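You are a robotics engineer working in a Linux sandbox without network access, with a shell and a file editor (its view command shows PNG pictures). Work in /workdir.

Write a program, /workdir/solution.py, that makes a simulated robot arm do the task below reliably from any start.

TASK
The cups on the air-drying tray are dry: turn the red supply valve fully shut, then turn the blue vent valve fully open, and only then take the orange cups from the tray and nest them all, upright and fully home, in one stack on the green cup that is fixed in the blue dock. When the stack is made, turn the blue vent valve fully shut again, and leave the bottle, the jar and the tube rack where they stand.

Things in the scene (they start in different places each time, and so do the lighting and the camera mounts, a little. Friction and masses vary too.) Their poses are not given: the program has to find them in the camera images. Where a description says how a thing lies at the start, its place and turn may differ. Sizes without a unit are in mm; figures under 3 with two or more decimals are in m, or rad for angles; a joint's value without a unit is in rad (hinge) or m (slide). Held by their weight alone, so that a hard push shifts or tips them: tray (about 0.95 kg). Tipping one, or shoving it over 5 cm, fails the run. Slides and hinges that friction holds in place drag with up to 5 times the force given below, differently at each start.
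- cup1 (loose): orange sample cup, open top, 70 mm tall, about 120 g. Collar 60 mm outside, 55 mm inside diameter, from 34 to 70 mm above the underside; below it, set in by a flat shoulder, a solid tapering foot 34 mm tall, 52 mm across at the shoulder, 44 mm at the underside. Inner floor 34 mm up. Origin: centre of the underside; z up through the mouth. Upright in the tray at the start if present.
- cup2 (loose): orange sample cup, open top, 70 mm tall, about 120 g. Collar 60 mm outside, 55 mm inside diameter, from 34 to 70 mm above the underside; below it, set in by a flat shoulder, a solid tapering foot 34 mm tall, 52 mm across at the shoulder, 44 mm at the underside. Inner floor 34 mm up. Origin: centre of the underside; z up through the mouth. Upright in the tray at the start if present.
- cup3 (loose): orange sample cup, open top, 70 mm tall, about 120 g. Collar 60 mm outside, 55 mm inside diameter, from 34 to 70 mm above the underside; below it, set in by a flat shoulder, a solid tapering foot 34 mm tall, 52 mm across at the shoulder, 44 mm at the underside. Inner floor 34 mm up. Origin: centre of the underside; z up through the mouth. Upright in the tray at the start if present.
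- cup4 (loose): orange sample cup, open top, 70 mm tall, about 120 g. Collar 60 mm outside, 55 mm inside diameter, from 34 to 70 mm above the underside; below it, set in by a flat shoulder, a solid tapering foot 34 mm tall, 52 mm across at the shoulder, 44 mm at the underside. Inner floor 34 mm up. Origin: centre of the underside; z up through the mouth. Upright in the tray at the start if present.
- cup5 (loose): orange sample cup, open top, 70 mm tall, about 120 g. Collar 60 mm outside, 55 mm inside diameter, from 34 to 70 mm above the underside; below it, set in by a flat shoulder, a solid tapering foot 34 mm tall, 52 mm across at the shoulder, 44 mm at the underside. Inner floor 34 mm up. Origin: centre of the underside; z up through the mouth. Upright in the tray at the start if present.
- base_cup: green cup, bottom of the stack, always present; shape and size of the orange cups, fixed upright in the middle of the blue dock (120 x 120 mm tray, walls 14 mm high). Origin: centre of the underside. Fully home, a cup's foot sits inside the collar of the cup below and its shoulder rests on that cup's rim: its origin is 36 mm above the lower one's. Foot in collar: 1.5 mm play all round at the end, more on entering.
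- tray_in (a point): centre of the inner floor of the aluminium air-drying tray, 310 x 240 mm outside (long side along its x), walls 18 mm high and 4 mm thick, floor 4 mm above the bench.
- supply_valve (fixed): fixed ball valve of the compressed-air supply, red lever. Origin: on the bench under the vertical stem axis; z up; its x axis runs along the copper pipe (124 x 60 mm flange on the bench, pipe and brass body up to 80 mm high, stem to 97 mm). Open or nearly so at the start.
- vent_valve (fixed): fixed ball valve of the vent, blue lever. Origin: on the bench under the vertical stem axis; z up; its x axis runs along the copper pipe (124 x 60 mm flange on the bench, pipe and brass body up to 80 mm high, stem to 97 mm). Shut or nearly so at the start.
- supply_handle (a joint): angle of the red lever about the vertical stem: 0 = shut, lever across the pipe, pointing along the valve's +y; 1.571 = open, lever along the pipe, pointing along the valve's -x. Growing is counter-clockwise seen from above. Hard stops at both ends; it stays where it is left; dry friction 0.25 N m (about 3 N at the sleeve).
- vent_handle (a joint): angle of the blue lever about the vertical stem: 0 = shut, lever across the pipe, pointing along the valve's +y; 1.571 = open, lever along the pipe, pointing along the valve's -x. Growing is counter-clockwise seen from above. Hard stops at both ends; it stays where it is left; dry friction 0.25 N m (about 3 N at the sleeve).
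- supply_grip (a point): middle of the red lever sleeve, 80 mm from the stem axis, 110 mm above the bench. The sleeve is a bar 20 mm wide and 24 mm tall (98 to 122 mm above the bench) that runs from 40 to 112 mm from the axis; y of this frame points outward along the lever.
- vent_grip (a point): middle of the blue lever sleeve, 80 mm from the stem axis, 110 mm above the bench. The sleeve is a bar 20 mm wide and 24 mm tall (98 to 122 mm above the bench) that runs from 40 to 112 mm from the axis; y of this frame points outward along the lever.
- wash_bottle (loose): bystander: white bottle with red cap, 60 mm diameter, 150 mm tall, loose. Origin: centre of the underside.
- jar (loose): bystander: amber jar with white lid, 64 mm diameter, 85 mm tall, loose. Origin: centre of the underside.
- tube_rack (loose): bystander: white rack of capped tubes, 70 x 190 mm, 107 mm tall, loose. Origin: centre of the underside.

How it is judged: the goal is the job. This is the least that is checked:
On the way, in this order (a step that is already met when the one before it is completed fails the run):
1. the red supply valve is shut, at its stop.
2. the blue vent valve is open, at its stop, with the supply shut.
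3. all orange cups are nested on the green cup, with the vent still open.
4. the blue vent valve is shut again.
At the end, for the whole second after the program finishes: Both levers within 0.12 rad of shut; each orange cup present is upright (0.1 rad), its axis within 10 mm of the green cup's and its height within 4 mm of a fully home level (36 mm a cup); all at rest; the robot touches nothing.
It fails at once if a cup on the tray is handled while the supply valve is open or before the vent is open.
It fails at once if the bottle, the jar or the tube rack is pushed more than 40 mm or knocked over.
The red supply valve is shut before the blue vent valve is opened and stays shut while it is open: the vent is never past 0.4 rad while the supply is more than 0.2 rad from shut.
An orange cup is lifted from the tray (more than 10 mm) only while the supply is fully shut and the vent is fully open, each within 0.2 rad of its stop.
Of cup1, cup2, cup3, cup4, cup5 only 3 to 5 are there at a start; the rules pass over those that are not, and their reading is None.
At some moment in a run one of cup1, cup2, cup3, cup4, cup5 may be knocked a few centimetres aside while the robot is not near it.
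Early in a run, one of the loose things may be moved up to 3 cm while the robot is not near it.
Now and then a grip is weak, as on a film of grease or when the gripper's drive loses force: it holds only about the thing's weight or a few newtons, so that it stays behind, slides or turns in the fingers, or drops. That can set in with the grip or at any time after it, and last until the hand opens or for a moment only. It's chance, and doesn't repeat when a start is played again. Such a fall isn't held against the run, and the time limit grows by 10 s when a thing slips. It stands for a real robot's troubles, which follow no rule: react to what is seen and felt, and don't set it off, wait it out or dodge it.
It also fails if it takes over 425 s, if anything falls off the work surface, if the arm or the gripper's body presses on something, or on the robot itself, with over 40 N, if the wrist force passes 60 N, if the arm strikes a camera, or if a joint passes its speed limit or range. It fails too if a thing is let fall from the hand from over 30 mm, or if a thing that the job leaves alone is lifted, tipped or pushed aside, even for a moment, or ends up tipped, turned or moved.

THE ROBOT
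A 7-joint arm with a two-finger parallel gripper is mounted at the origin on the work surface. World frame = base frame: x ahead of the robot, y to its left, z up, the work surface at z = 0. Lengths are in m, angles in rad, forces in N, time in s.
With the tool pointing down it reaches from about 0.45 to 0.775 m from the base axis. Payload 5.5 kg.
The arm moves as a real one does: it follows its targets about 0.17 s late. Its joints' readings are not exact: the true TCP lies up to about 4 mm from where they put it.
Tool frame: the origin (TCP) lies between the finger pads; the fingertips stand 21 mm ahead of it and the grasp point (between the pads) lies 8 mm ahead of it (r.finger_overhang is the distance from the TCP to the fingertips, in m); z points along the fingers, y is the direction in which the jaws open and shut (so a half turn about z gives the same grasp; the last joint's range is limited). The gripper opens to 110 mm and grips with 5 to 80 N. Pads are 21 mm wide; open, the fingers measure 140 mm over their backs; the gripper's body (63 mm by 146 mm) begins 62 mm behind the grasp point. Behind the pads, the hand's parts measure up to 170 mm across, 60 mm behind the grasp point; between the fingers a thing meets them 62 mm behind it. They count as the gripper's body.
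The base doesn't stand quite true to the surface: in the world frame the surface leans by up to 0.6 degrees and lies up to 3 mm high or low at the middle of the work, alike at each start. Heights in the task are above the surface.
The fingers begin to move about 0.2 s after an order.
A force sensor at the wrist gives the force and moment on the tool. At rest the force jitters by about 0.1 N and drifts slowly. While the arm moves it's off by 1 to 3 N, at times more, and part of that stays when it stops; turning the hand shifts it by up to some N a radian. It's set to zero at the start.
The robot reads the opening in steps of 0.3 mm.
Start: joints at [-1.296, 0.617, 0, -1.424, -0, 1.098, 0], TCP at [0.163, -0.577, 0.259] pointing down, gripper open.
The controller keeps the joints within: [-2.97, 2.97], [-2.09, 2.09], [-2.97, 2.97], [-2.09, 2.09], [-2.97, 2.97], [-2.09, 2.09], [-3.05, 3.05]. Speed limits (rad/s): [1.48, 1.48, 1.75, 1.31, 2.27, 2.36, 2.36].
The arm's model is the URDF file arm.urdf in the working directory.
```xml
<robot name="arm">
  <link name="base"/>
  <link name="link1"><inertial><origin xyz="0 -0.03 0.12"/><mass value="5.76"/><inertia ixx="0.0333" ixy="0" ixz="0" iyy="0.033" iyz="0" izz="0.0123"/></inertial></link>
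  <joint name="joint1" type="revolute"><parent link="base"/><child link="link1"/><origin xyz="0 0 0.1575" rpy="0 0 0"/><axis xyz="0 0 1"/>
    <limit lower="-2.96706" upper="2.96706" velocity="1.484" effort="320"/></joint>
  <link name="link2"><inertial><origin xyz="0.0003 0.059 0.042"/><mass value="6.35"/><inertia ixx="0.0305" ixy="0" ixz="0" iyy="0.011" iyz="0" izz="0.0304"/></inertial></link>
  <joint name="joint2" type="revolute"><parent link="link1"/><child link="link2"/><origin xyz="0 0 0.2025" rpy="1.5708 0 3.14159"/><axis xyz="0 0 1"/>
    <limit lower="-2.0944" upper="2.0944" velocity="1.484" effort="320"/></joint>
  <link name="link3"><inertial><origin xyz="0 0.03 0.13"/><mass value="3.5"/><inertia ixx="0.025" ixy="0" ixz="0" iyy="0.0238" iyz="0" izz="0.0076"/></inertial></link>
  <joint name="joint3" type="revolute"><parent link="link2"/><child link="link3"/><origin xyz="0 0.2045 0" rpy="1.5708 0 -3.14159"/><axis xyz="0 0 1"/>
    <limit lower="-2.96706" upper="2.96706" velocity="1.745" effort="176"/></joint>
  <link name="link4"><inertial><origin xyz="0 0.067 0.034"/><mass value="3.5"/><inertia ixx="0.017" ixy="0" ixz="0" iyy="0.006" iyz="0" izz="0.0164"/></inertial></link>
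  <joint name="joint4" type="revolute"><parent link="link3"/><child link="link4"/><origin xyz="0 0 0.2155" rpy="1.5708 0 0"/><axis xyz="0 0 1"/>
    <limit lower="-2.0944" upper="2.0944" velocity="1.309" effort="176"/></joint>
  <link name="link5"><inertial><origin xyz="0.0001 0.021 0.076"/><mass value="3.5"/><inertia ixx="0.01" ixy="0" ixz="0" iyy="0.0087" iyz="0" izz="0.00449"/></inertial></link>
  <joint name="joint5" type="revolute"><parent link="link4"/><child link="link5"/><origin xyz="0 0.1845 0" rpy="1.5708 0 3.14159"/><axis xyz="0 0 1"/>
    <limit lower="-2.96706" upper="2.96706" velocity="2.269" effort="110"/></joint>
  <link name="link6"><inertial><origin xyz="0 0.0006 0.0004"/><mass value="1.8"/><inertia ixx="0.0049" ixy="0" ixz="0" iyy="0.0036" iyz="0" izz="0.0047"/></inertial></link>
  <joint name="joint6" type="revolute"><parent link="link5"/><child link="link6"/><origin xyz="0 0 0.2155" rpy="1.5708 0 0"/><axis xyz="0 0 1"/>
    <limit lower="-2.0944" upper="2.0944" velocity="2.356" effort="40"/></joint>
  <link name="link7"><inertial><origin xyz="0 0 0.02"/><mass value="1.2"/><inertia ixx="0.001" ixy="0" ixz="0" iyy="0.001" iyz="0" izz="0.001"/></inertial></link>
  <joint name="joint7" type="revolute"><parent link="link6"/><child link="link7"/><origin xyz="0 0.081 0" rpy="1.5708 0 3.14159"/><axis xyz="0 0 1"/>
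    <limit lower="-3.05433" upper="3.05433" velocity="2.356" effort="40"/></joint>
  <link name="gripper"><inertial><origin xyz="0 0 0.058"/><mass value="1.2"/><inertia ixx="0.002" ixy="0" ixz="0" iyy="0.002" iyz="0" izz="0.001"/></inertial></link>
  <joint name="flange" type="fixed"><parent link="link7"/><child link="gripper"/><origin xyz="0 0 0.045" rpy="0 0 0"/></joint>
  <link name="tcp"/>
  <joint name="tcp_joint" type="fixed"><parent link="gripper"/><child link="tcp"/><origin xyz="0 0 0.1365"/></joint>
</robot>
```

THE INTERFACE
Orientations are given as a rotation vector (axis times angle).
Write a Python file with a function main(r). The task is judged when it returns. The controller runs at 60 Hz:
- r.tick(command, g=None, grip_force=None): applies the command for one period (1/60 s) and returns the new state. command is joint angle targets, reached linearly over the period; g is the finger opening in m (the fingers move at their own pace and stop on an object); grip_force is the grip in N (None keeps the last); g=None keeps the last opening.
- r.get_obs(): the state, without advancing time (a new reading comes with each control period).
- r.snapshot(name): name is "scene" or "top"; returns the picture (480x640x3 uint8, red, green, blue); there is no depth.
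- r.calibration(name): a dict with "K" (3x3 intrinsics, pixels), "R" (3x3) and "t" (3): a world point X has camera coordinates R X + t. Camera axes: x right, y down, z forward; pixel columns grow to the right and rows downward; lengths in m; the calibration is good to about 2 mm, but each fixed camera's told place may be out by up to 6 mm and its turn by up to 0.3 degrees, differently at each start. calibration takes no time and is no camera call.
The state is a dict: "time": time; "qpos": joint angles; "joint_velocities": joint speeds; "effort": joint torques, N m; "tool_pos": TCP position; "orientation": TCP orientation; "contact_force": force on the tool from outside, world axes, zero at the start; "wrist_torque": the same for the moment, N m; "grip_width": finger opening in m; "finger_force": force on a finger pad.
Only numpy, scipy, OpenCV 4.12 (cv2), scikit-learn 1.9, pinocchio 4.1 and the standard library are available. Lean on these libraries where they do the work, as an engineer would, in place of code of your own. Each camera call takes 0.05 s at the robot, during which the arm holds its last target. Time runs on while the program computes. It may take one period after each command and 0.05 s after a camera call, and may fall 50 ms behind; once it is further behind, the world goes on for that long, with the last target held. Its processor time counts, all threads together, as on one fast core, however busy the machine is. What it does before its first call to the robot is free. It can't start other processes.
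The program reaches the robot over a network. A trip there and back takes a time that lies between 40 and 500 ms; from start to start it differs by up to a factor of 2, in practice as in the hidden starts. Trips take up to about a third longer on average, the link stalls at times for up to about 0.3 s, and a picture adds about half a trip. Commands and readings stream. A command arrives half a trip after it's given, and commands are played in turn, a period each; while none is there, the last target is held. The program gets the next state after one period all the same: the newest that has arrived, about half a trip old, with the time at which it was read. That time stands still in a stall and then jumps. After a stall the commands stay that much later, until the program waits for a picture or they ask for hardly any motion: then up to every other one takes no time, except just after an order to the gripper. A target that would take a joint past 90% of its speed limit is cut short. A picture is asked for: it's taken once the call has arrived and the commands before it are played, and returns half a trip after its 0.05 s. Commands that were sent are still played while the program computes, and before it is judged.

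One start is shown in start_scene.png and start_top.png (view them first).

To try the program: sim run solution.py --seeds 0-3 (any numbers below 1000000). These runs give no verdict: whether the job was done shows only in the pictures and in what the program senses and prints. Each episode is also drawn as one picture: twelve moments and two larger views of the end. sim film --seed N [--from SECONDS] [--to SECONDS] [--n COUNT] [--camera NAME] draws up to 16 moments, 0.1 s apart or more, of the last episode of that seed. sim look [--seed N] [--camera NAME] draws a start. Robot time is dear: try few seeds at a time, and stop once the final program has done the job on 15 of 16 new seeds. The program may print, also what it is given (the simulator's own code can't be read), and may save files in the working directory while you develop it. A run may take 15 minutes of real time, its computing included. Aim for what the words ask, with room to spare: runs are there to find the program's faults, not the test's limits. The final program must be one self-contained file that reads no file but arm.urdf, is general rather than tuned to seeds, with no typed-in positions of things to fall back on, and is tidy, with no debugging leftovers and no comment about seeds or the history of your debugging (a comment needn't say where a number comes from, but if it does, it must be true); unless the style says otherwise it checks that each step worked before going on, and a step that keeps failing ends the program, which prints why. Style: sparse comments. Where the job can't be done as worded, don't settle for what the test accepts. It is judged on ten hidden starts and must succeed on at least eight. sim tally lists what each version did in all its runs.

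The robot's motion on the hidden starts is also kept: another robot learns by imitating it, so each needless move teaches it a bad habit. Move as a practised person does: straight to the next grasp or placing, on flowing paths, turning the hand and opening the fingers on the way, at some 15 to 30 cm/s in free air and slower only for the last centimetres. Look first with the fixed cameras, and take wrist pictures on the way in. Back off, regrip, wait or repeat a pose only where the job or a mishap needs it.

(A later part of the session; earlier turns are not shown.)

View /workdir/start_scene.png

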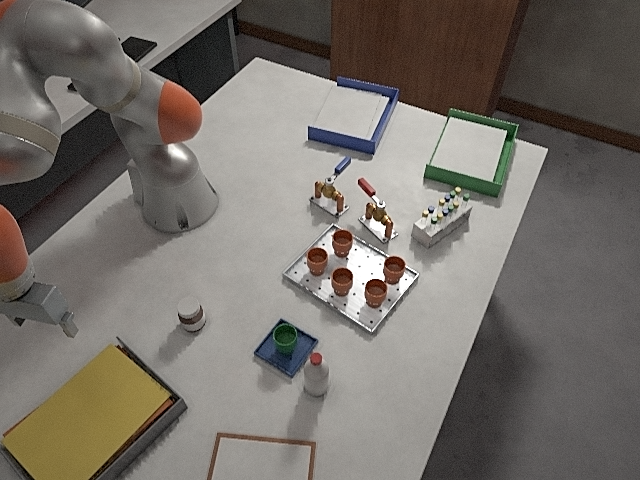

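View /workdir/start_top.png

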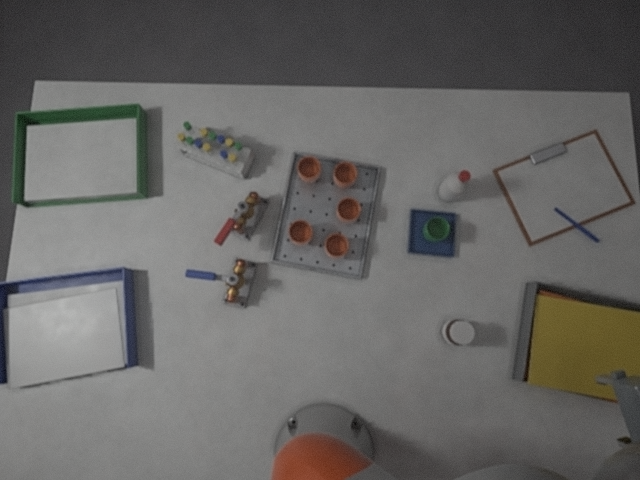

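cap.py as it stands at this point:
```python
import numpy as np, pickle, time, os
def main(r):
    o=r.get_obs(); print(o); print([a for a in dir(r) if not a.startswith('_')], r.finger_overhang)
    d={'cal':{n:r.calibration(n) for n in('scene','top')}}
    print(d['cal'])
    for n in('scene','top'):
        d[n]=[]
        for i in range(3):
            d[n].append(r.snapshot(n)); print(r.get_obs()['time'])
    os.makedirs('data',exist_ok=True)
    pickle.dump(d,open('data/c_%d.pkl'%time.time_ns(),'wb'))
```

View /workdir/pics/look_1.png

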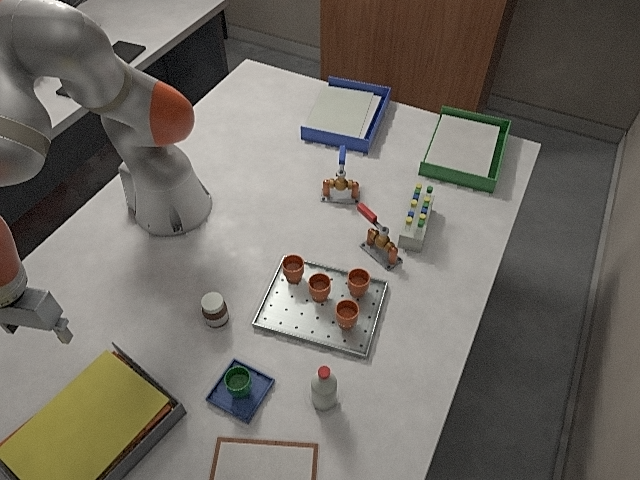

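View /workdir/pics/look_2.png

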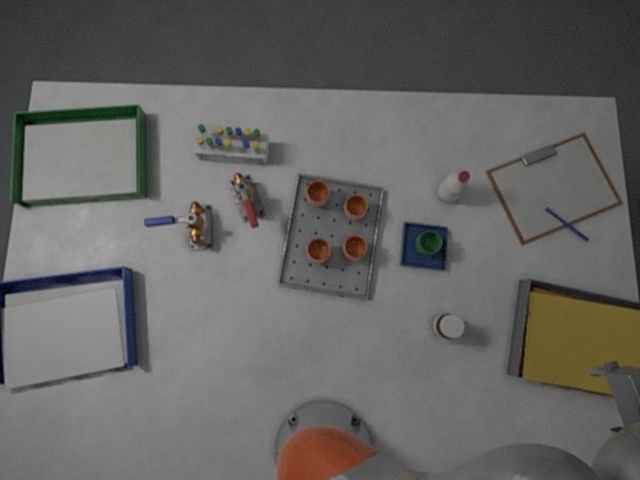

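```bash
cd /workdir; rm data/*; cat > cap.py <<'E'
import numpy as np, pickle, time, os
def main(r):
    d={'cal':{n:r.calibration(n) for n in('scene','top')}}
    for n in('scene','top'):
        d[n]=r.snapshot(n)
    f='data/c_%d.pkl'%time.time_ns()
    pickle.dump(d,open(f,'wb')); print(f)
E
sim run cap.py --seeds 0-19 > cap.log; python3 - <<'E'
import re,os,pickle,cv2,numpy as np
t=open('cap.log').read()
for s,f in re.findall(r'seed (\d+):.*?(data/c_\d+.pkl)',t,re.S): os.rename(f,'data/s%02d.pkl'%int(s))
ims=[pickle.load(open('data/s%02d.pkl'%s,'rb')) for s in range(20)]
a=[d['top'][90:370,120:520] for d in ims]
cv2.imwrite('pics/m_top.png',np.vstack([np.hstack(a[i*4:i*4+4]) for i in range(5)])[...,::-1])
a=[d['scene'][120:440,150:500] for d in ims]
cv2.imwrite('pics/m_scene.png',np.vstack([np.hstack(a[i*5:i*5+5]) for i in range(4)])[...,::-1])
for d in ims[:6]:
  print([(-c['R'].T@c['t']).round(3) for c in d['cal'].values()])
E
grep ran cap.log
```

View /workdir/pics/m_top.png

View /workdir/pics/m_scene.png

```text
[array([ 0.92 , -0.772,  1.21 ]), array([0.308, 0.008, 1.211])]
[array([ 0.922, -0.793,  1.172]), array([0.291, 0.018, 1.232])]
[array([ 0.939, -0.765,  1.196]), array([0.302, 0.035, 1.238])]
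[array([ 0.938, -0.781,  1.197]), array([0.315, 0.018, 1.239])]
[array([ 0.936, -0.756,  1.197]), array([0.292, 0.005, 1.236])]
[array([ 0.926, -0.784,  1.196]), array([0.301, 0.03 , 1.224])]
seed 0: ran (2.45 s)
seed 1: ran (2.11 s)
seed 2: ran (2.56 s)
seed 3: ran (2.23 s)
seed 4: ran (2.45 s)
seed 5: ran (2.39 s)
seed 6: ran (2.88 s)
seed 7: ran (2.68 s)
seed 8: ran (2.27 s)
seed 9: ran (2.38 s)
seed 10: ran (2.29 s)
seed 11: ran (2.33 s)
seed 12: ran (2.88 s)
seed 13: ran (2.26 s)
seed 14: ran (2.34 s)
seed 15: ran (2.28 s)
seed 16: ran (2.3 s)
seed 17: ran (2.39 s)
seed 18: ran (2.28 s)
seed 19: ran (2.81 s)
```

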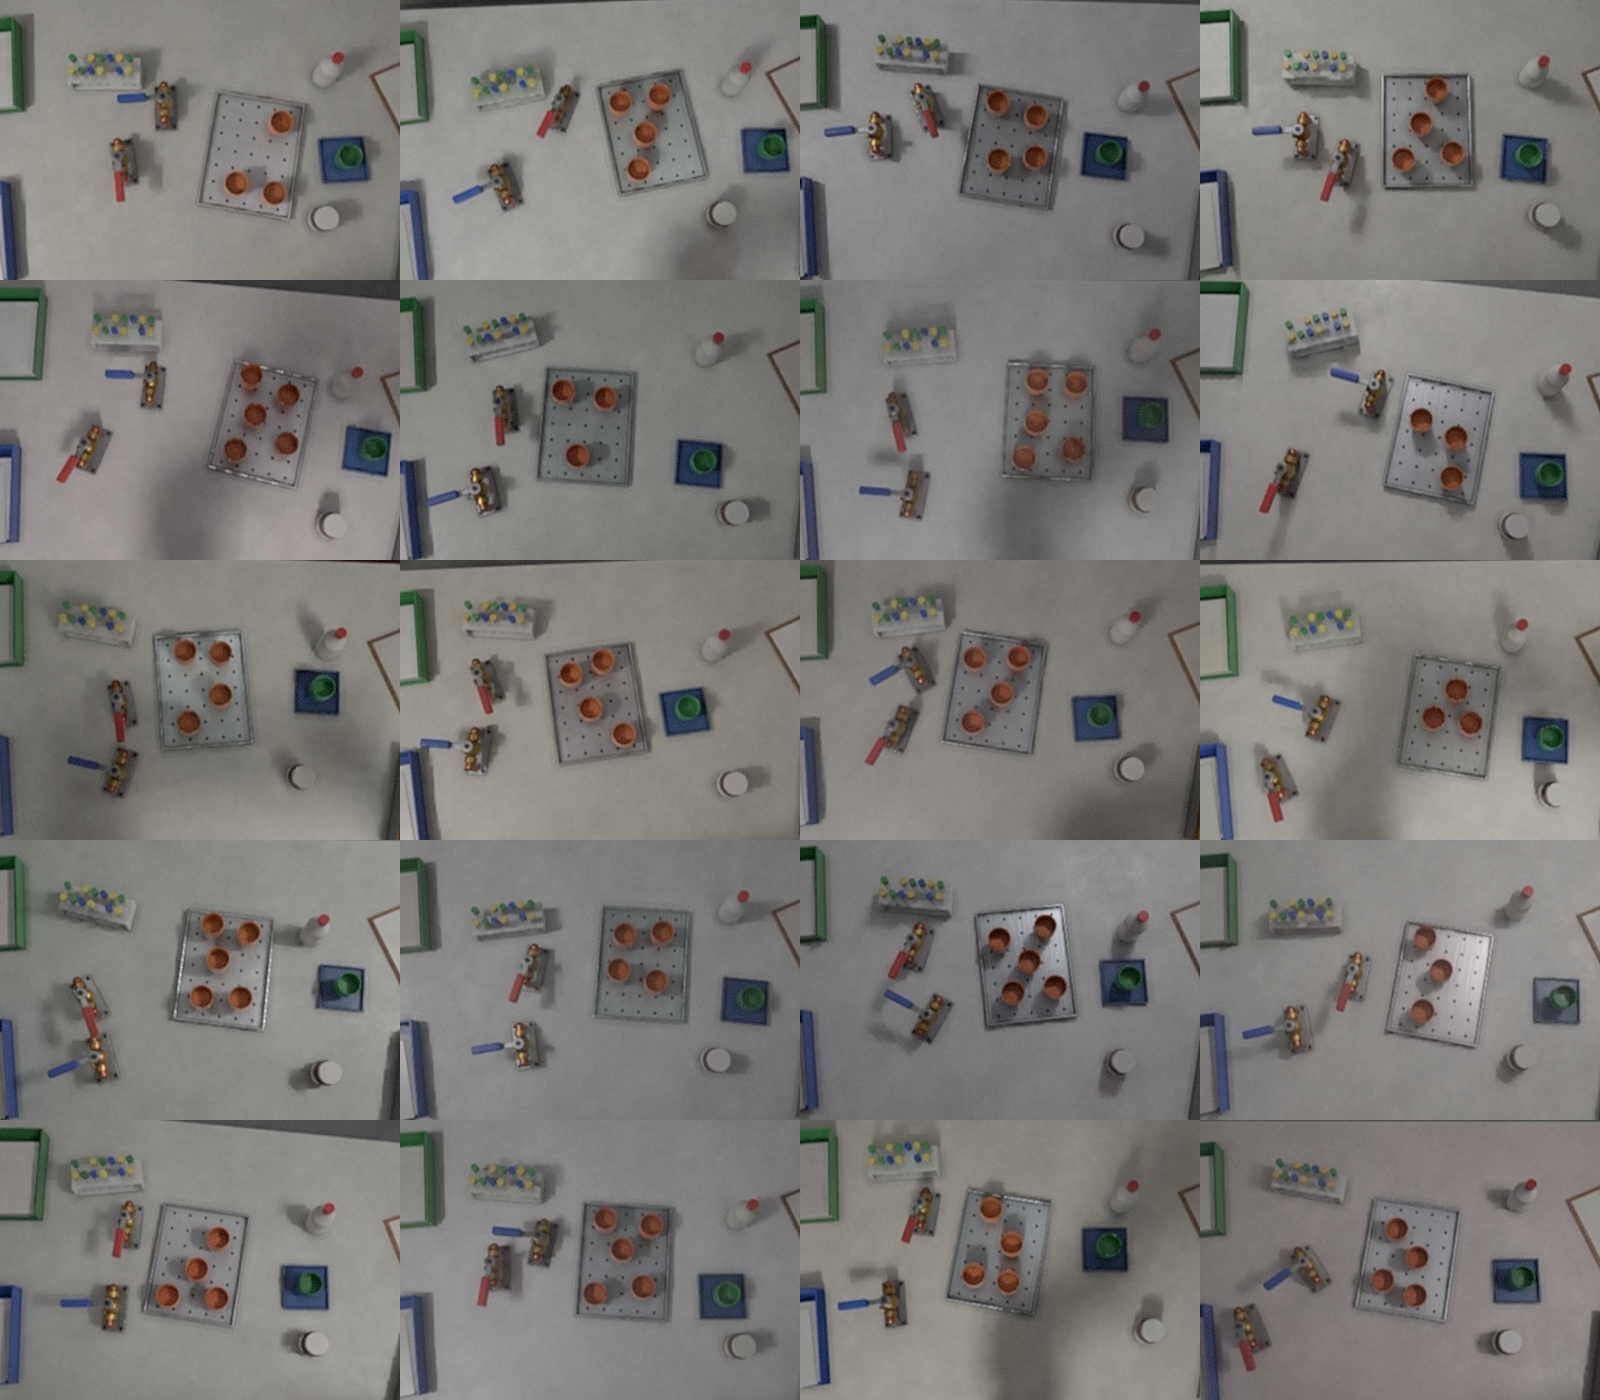

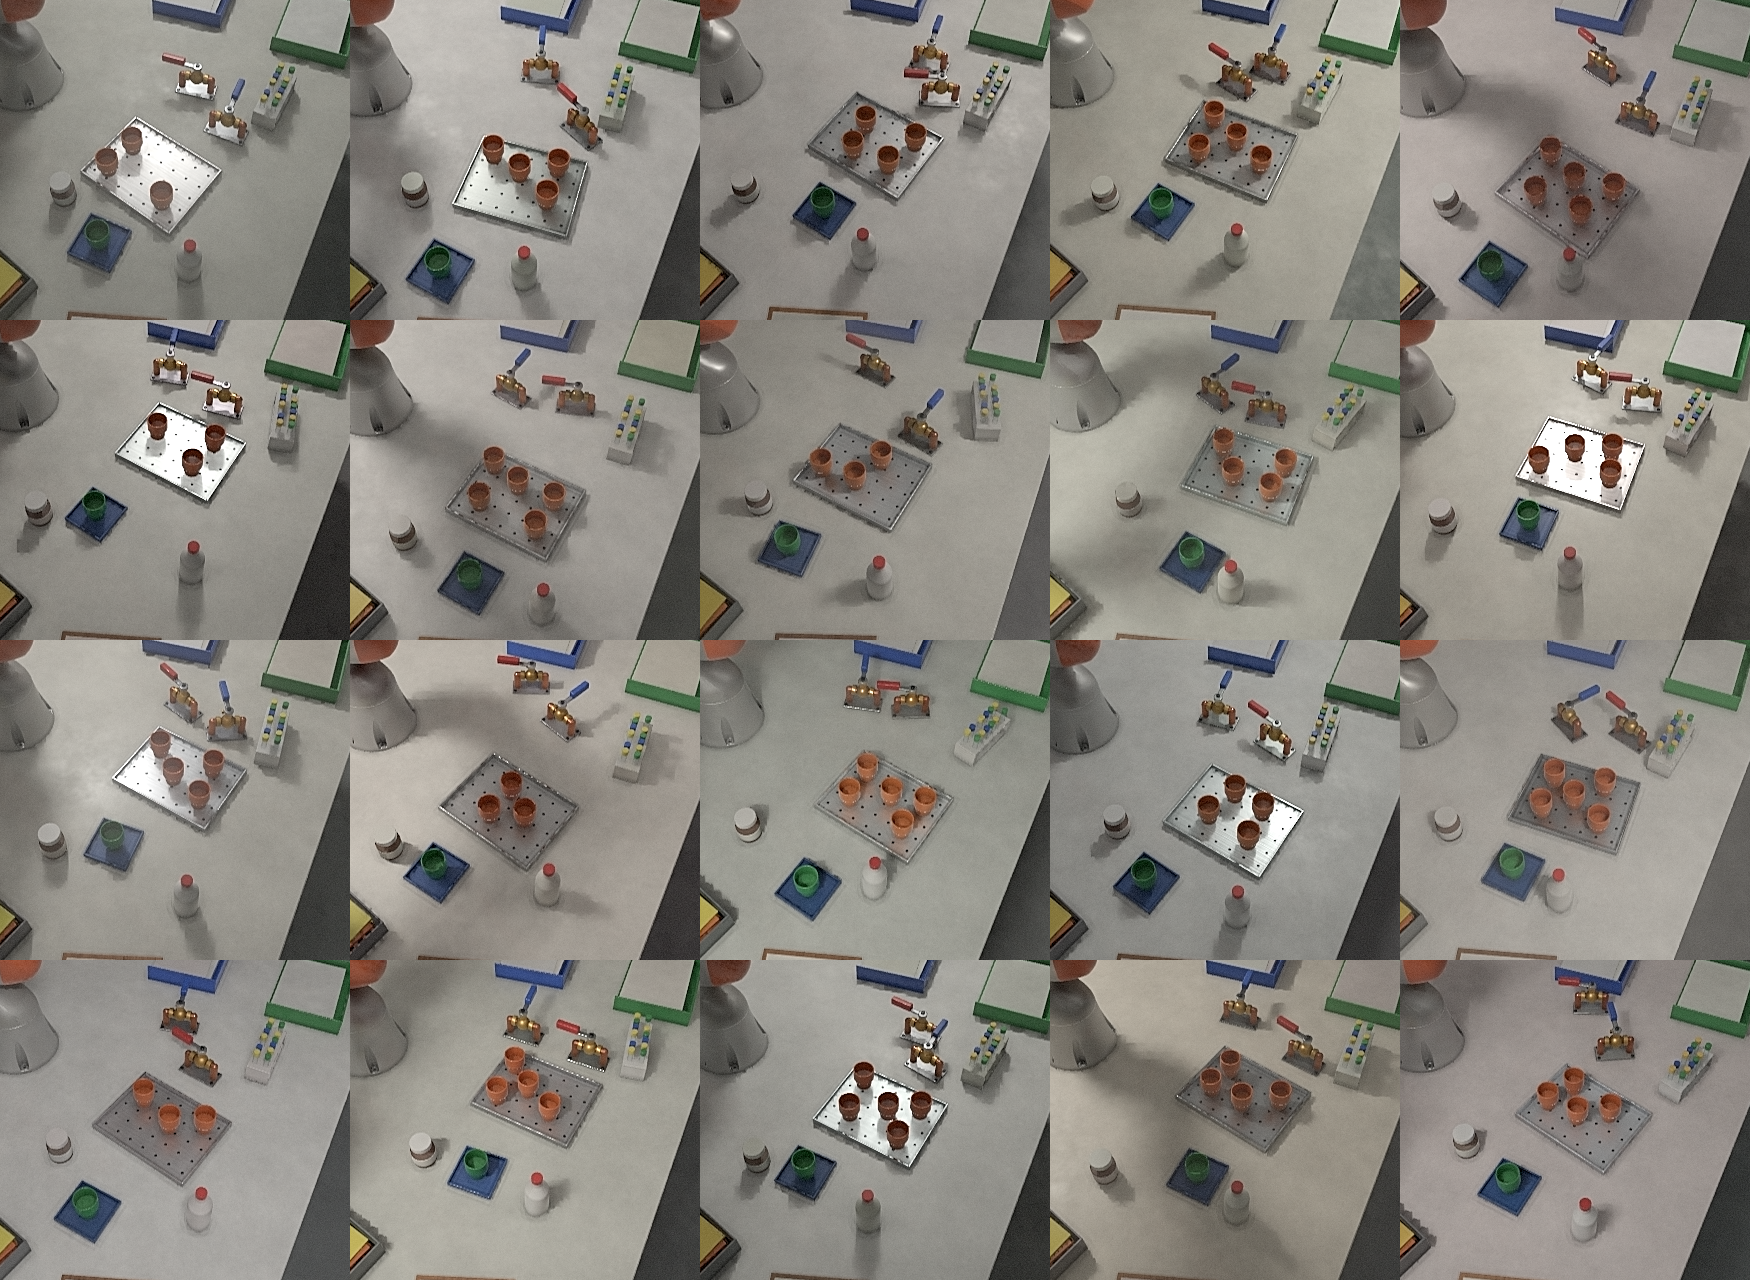

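```bash
cd /workdir; cat > zoom.py <<'E'
import pickle,cv2,numpy as np
def rect(im,c,z,x0,x1,y0,y1,s=0.0007):
    xs=np.arange(x1,x0,-s); ys=np.arange(y1,y0,-s)
    X,Y=np.meshgrid(xs,ys,indexing='ij'); P=np.stack([X,Y,np.full_like(X,z)],-1)
    p=(P@c['R'].T+c['t'])@c['K'].T
    return cv2.remap(im,(p[...,0]/p[...,2]).astype('f4'),(p[...,1]/p[...,2]).astype('f4'),cv2.INTER_CUBIC)
rows=[]
for s in (0,12,15):
    d=pickle.load(open('data/s%02d.pkl'%s,'rb'))
    rows.append(np.hstack([rect(d[n],d['cal'][n],.11,.33,.85,-.42,.55,.001) for n in('top','scene')]))
cv2.imwrite('pics/z.png',np.vstack(rows)[...,::-1])
d=pickle.load(open('data/s03.pkl','rb'))
a=cv2.resize(d['top'][160:300,160:480],None,fx=5,fy=5,interpolation=cv2.INTER_CUBIC)
b=cv2.resize(d['scene'][130:370,200:520],None,fx=5,fy=5,interpolation=cv2.INTER_CUBIC)
cv2.imwrite('pics/z2.png',np.vstack([a,b])[...,::-1])
E
python3 zoom.py
```

View /workdir/pics/z.png

View /workdir/pics/z2.png

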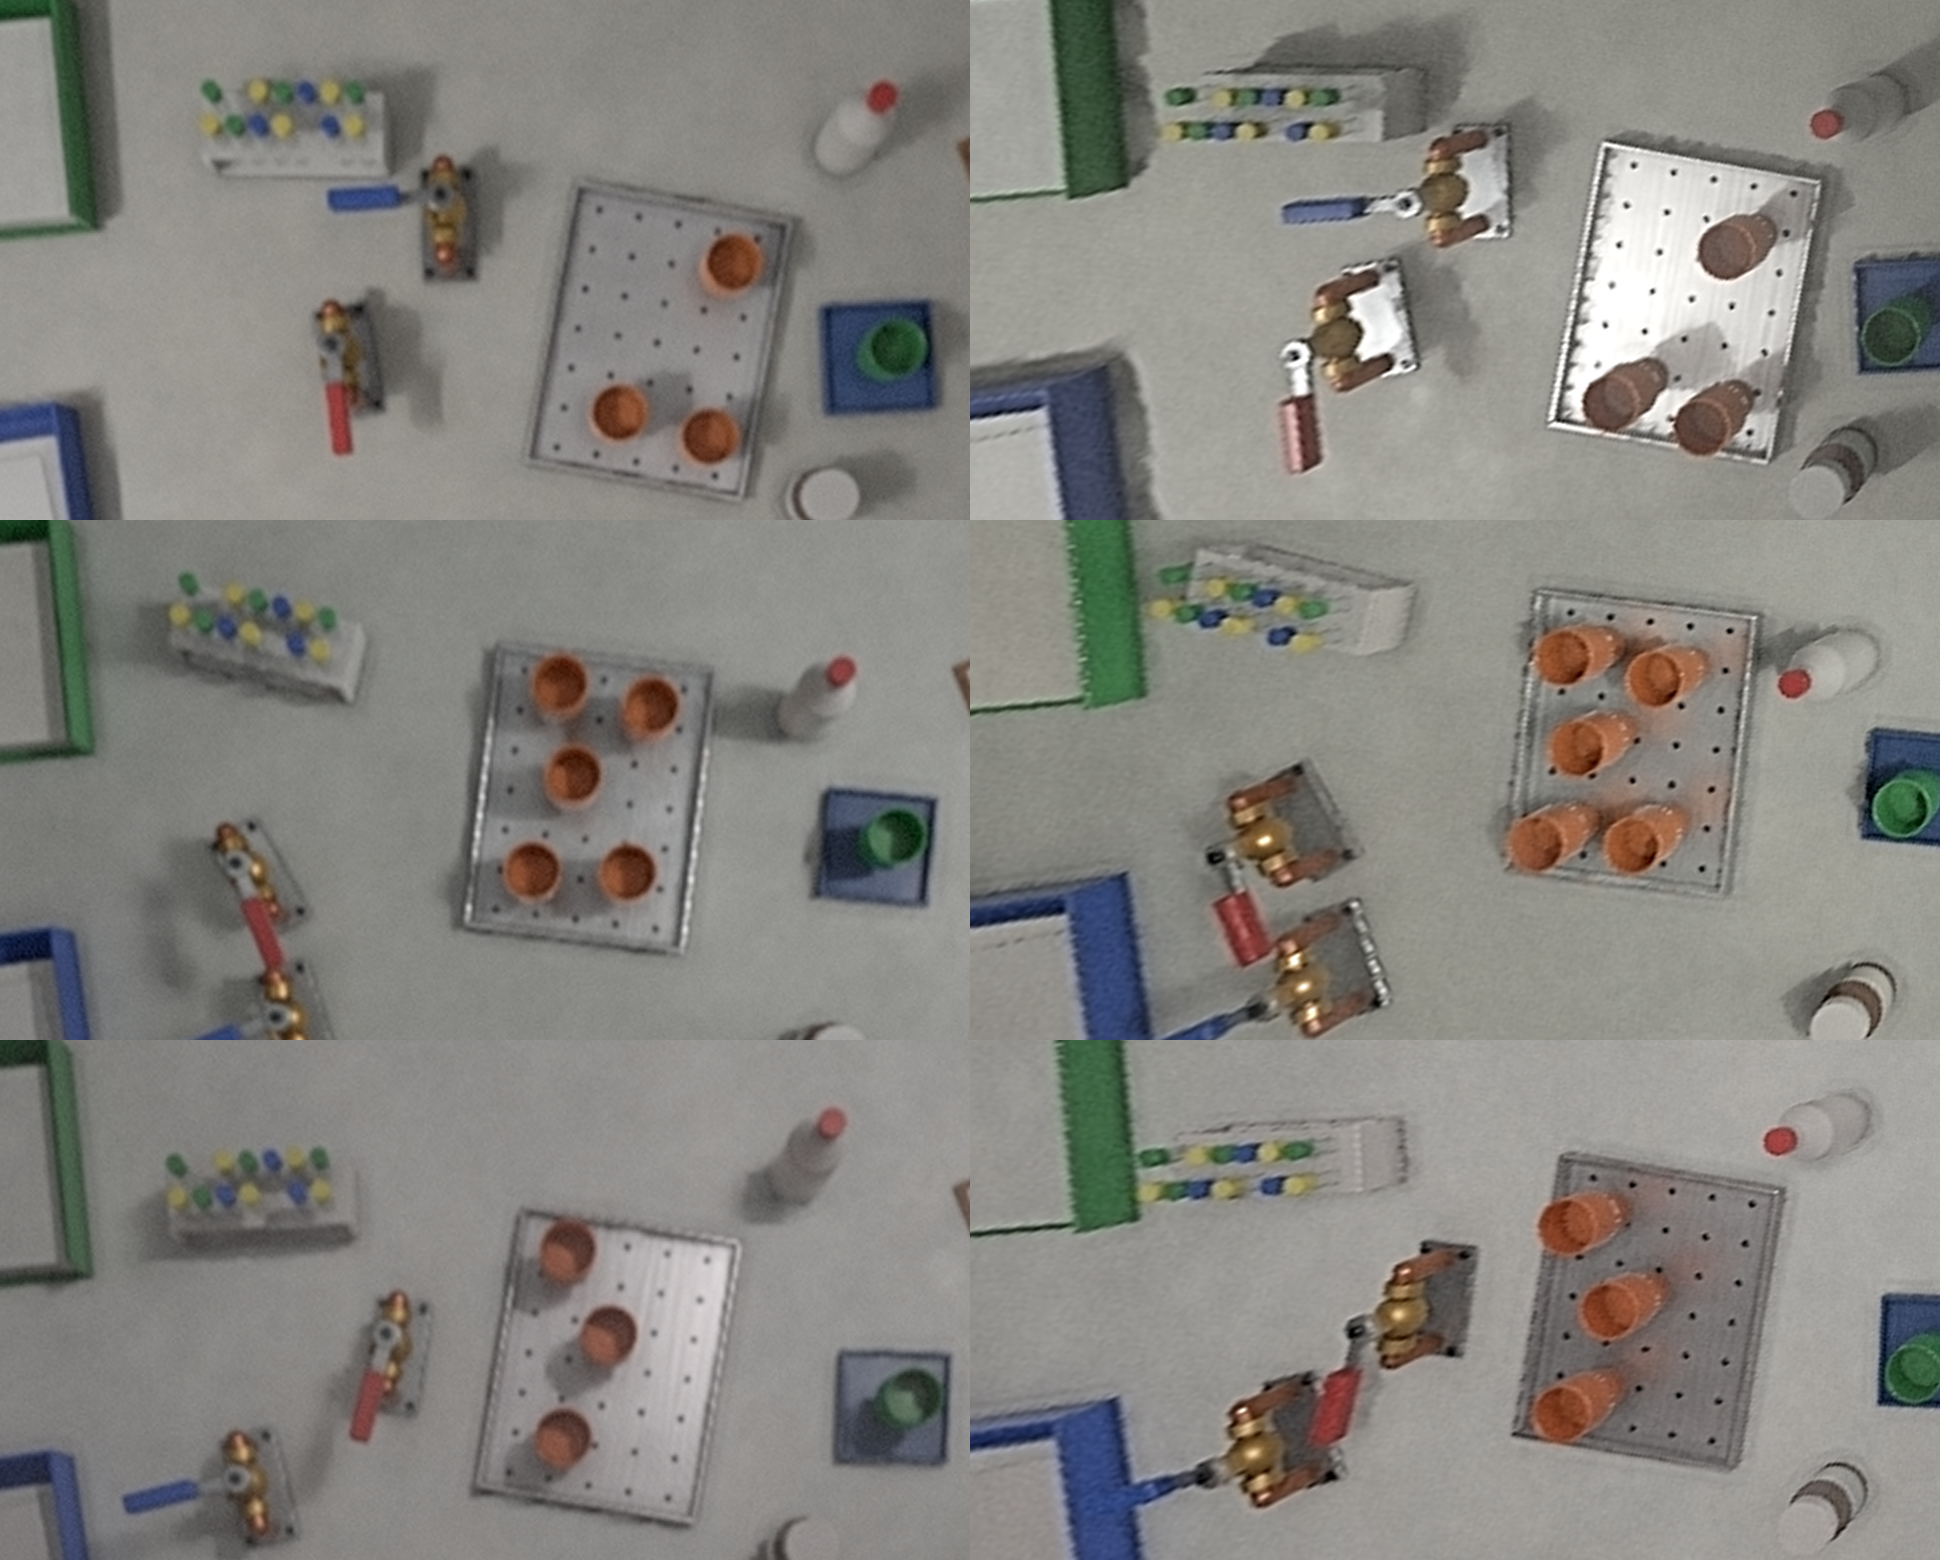

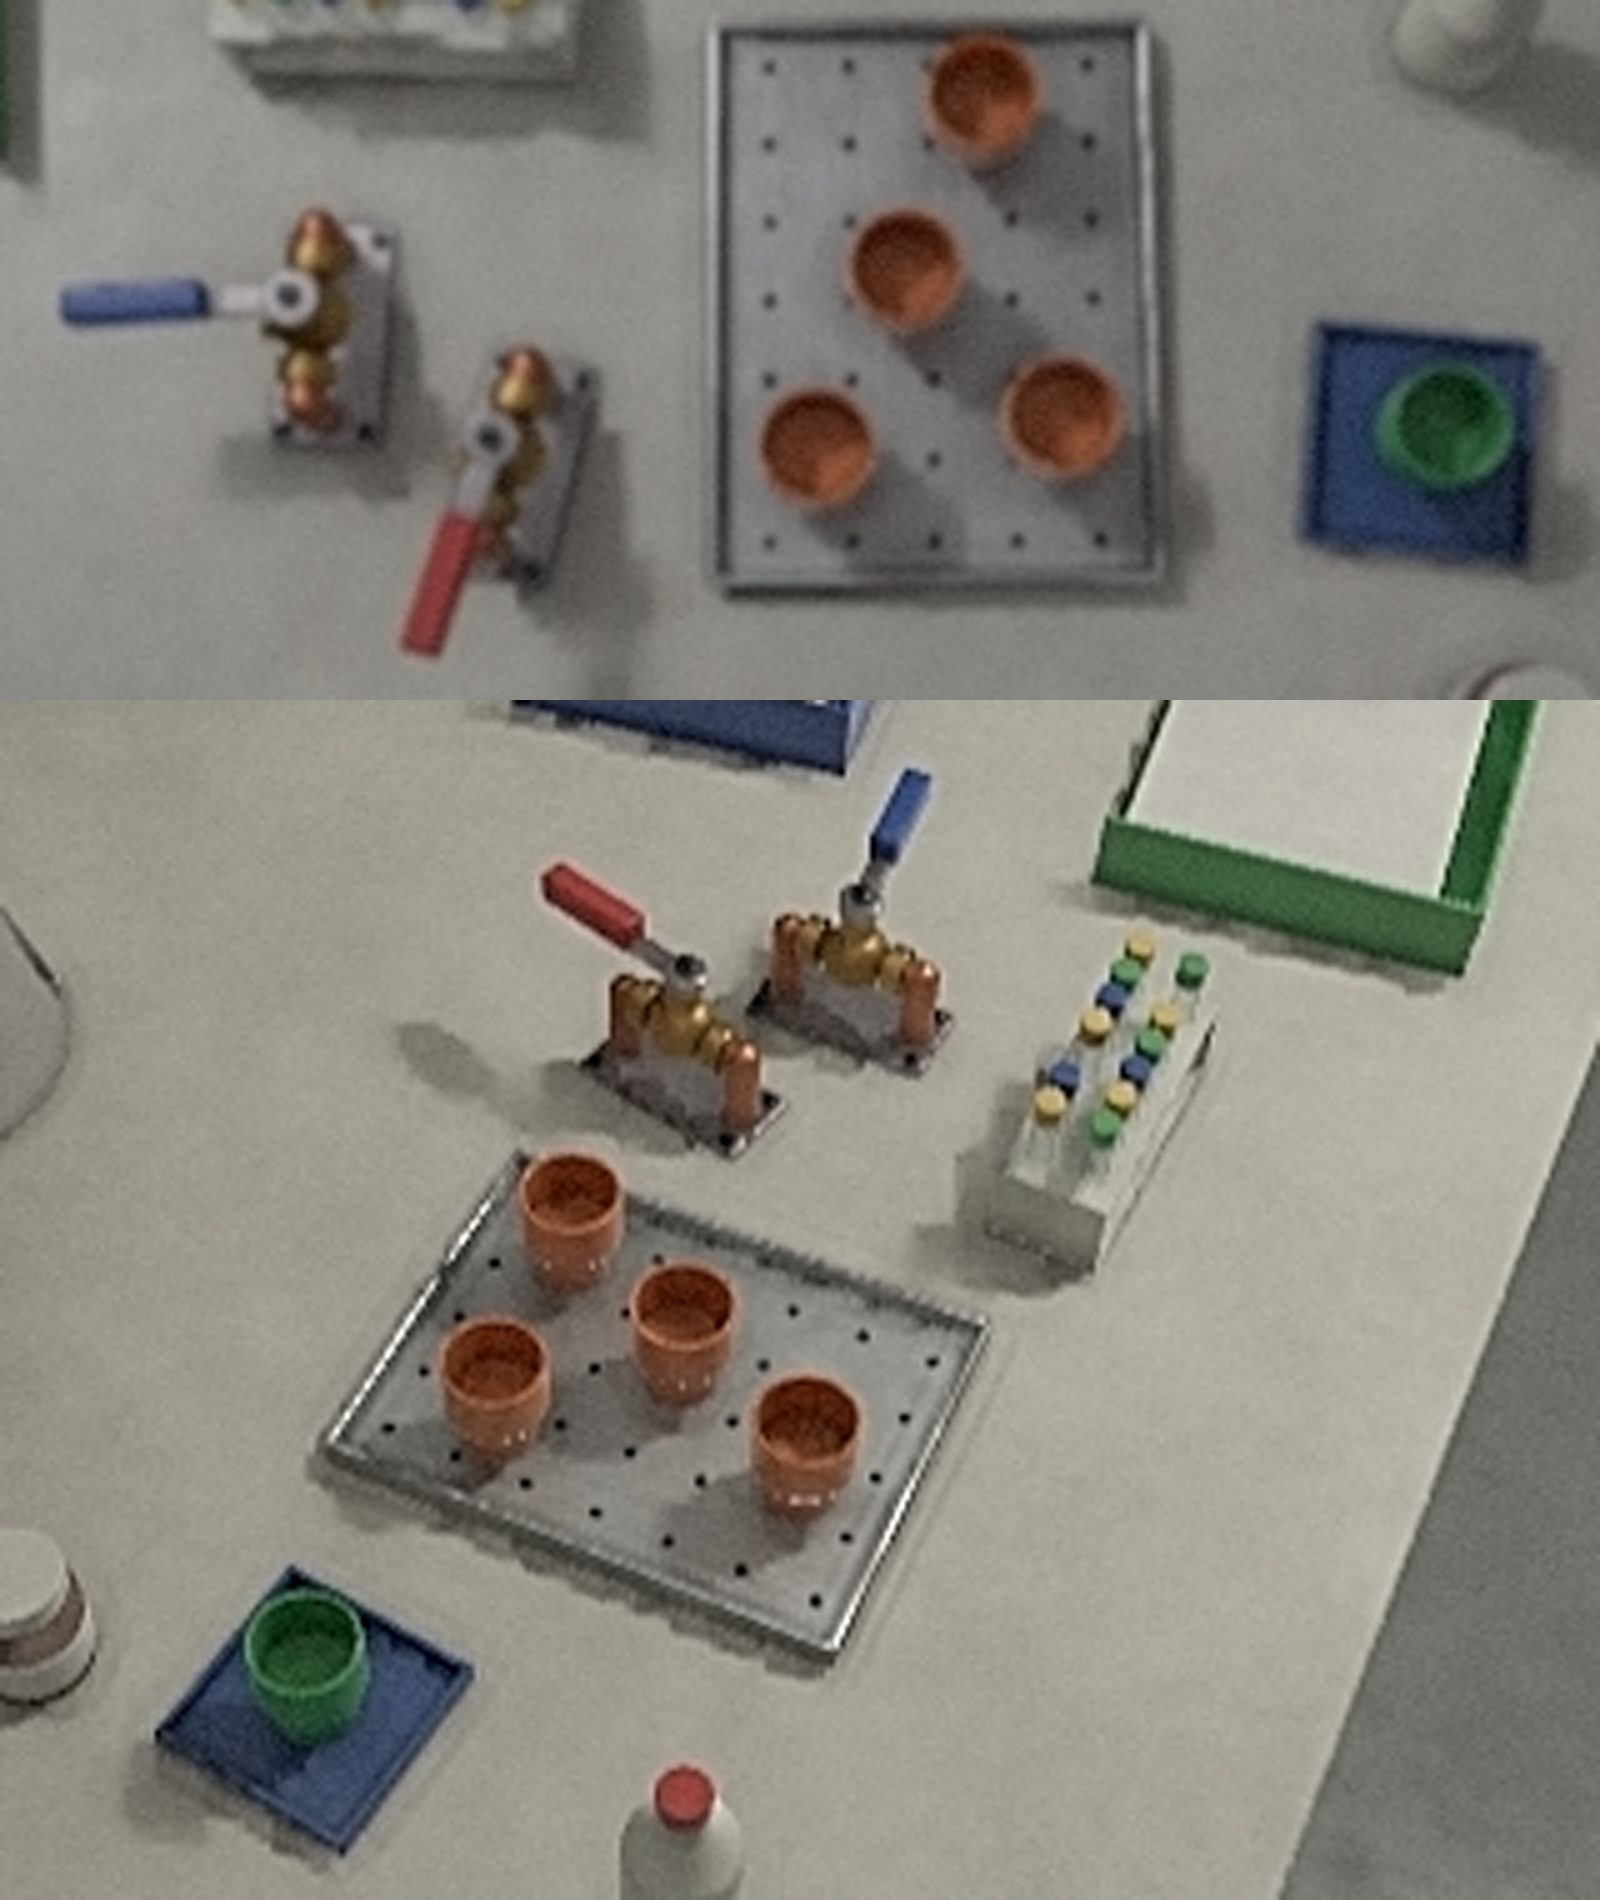

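```bash
cd /workdir; cat > zoom.py <<'E'
import pickle,cv2,numpy as np
rows=[]
for s,n in ((0,'scene'),(9,'scene'),(10,'scene'),(15,'top'),(14,'top')):
    d=pickle.load(open('data/s%02d.pkl'%s,'rb'))
    im=d[n].astype('f4'); w=np.median(im[150:400,200:450].reshape(-1,3),0); im=im/w
    im=im[130:400,180:460] if n=='scene' else im[110:380,180:460]
    R,G,B=im.transpose(2,0,1); S=im.mean(2)+.15
    f=lambda x:np.dstack([np.clip(x*255,0,255)]*3)
    rows.append(np.hstack([np.clip(im*150,0,255),f((R-G)/S*1.2),f((R-B)/S),f((G-np.maximum(R,B))/S*2),f((B-R)/S*1.2),f((G-B)/S*2+.3)]))
cv2.imwrite('pics/z.png',cv2.resize(np.vstack(rows)[...,::-1].astype('u1'),None,fx=1.2,fy=1.2))
E
python3 zoom.py
```

View /workdir/pics/z.png

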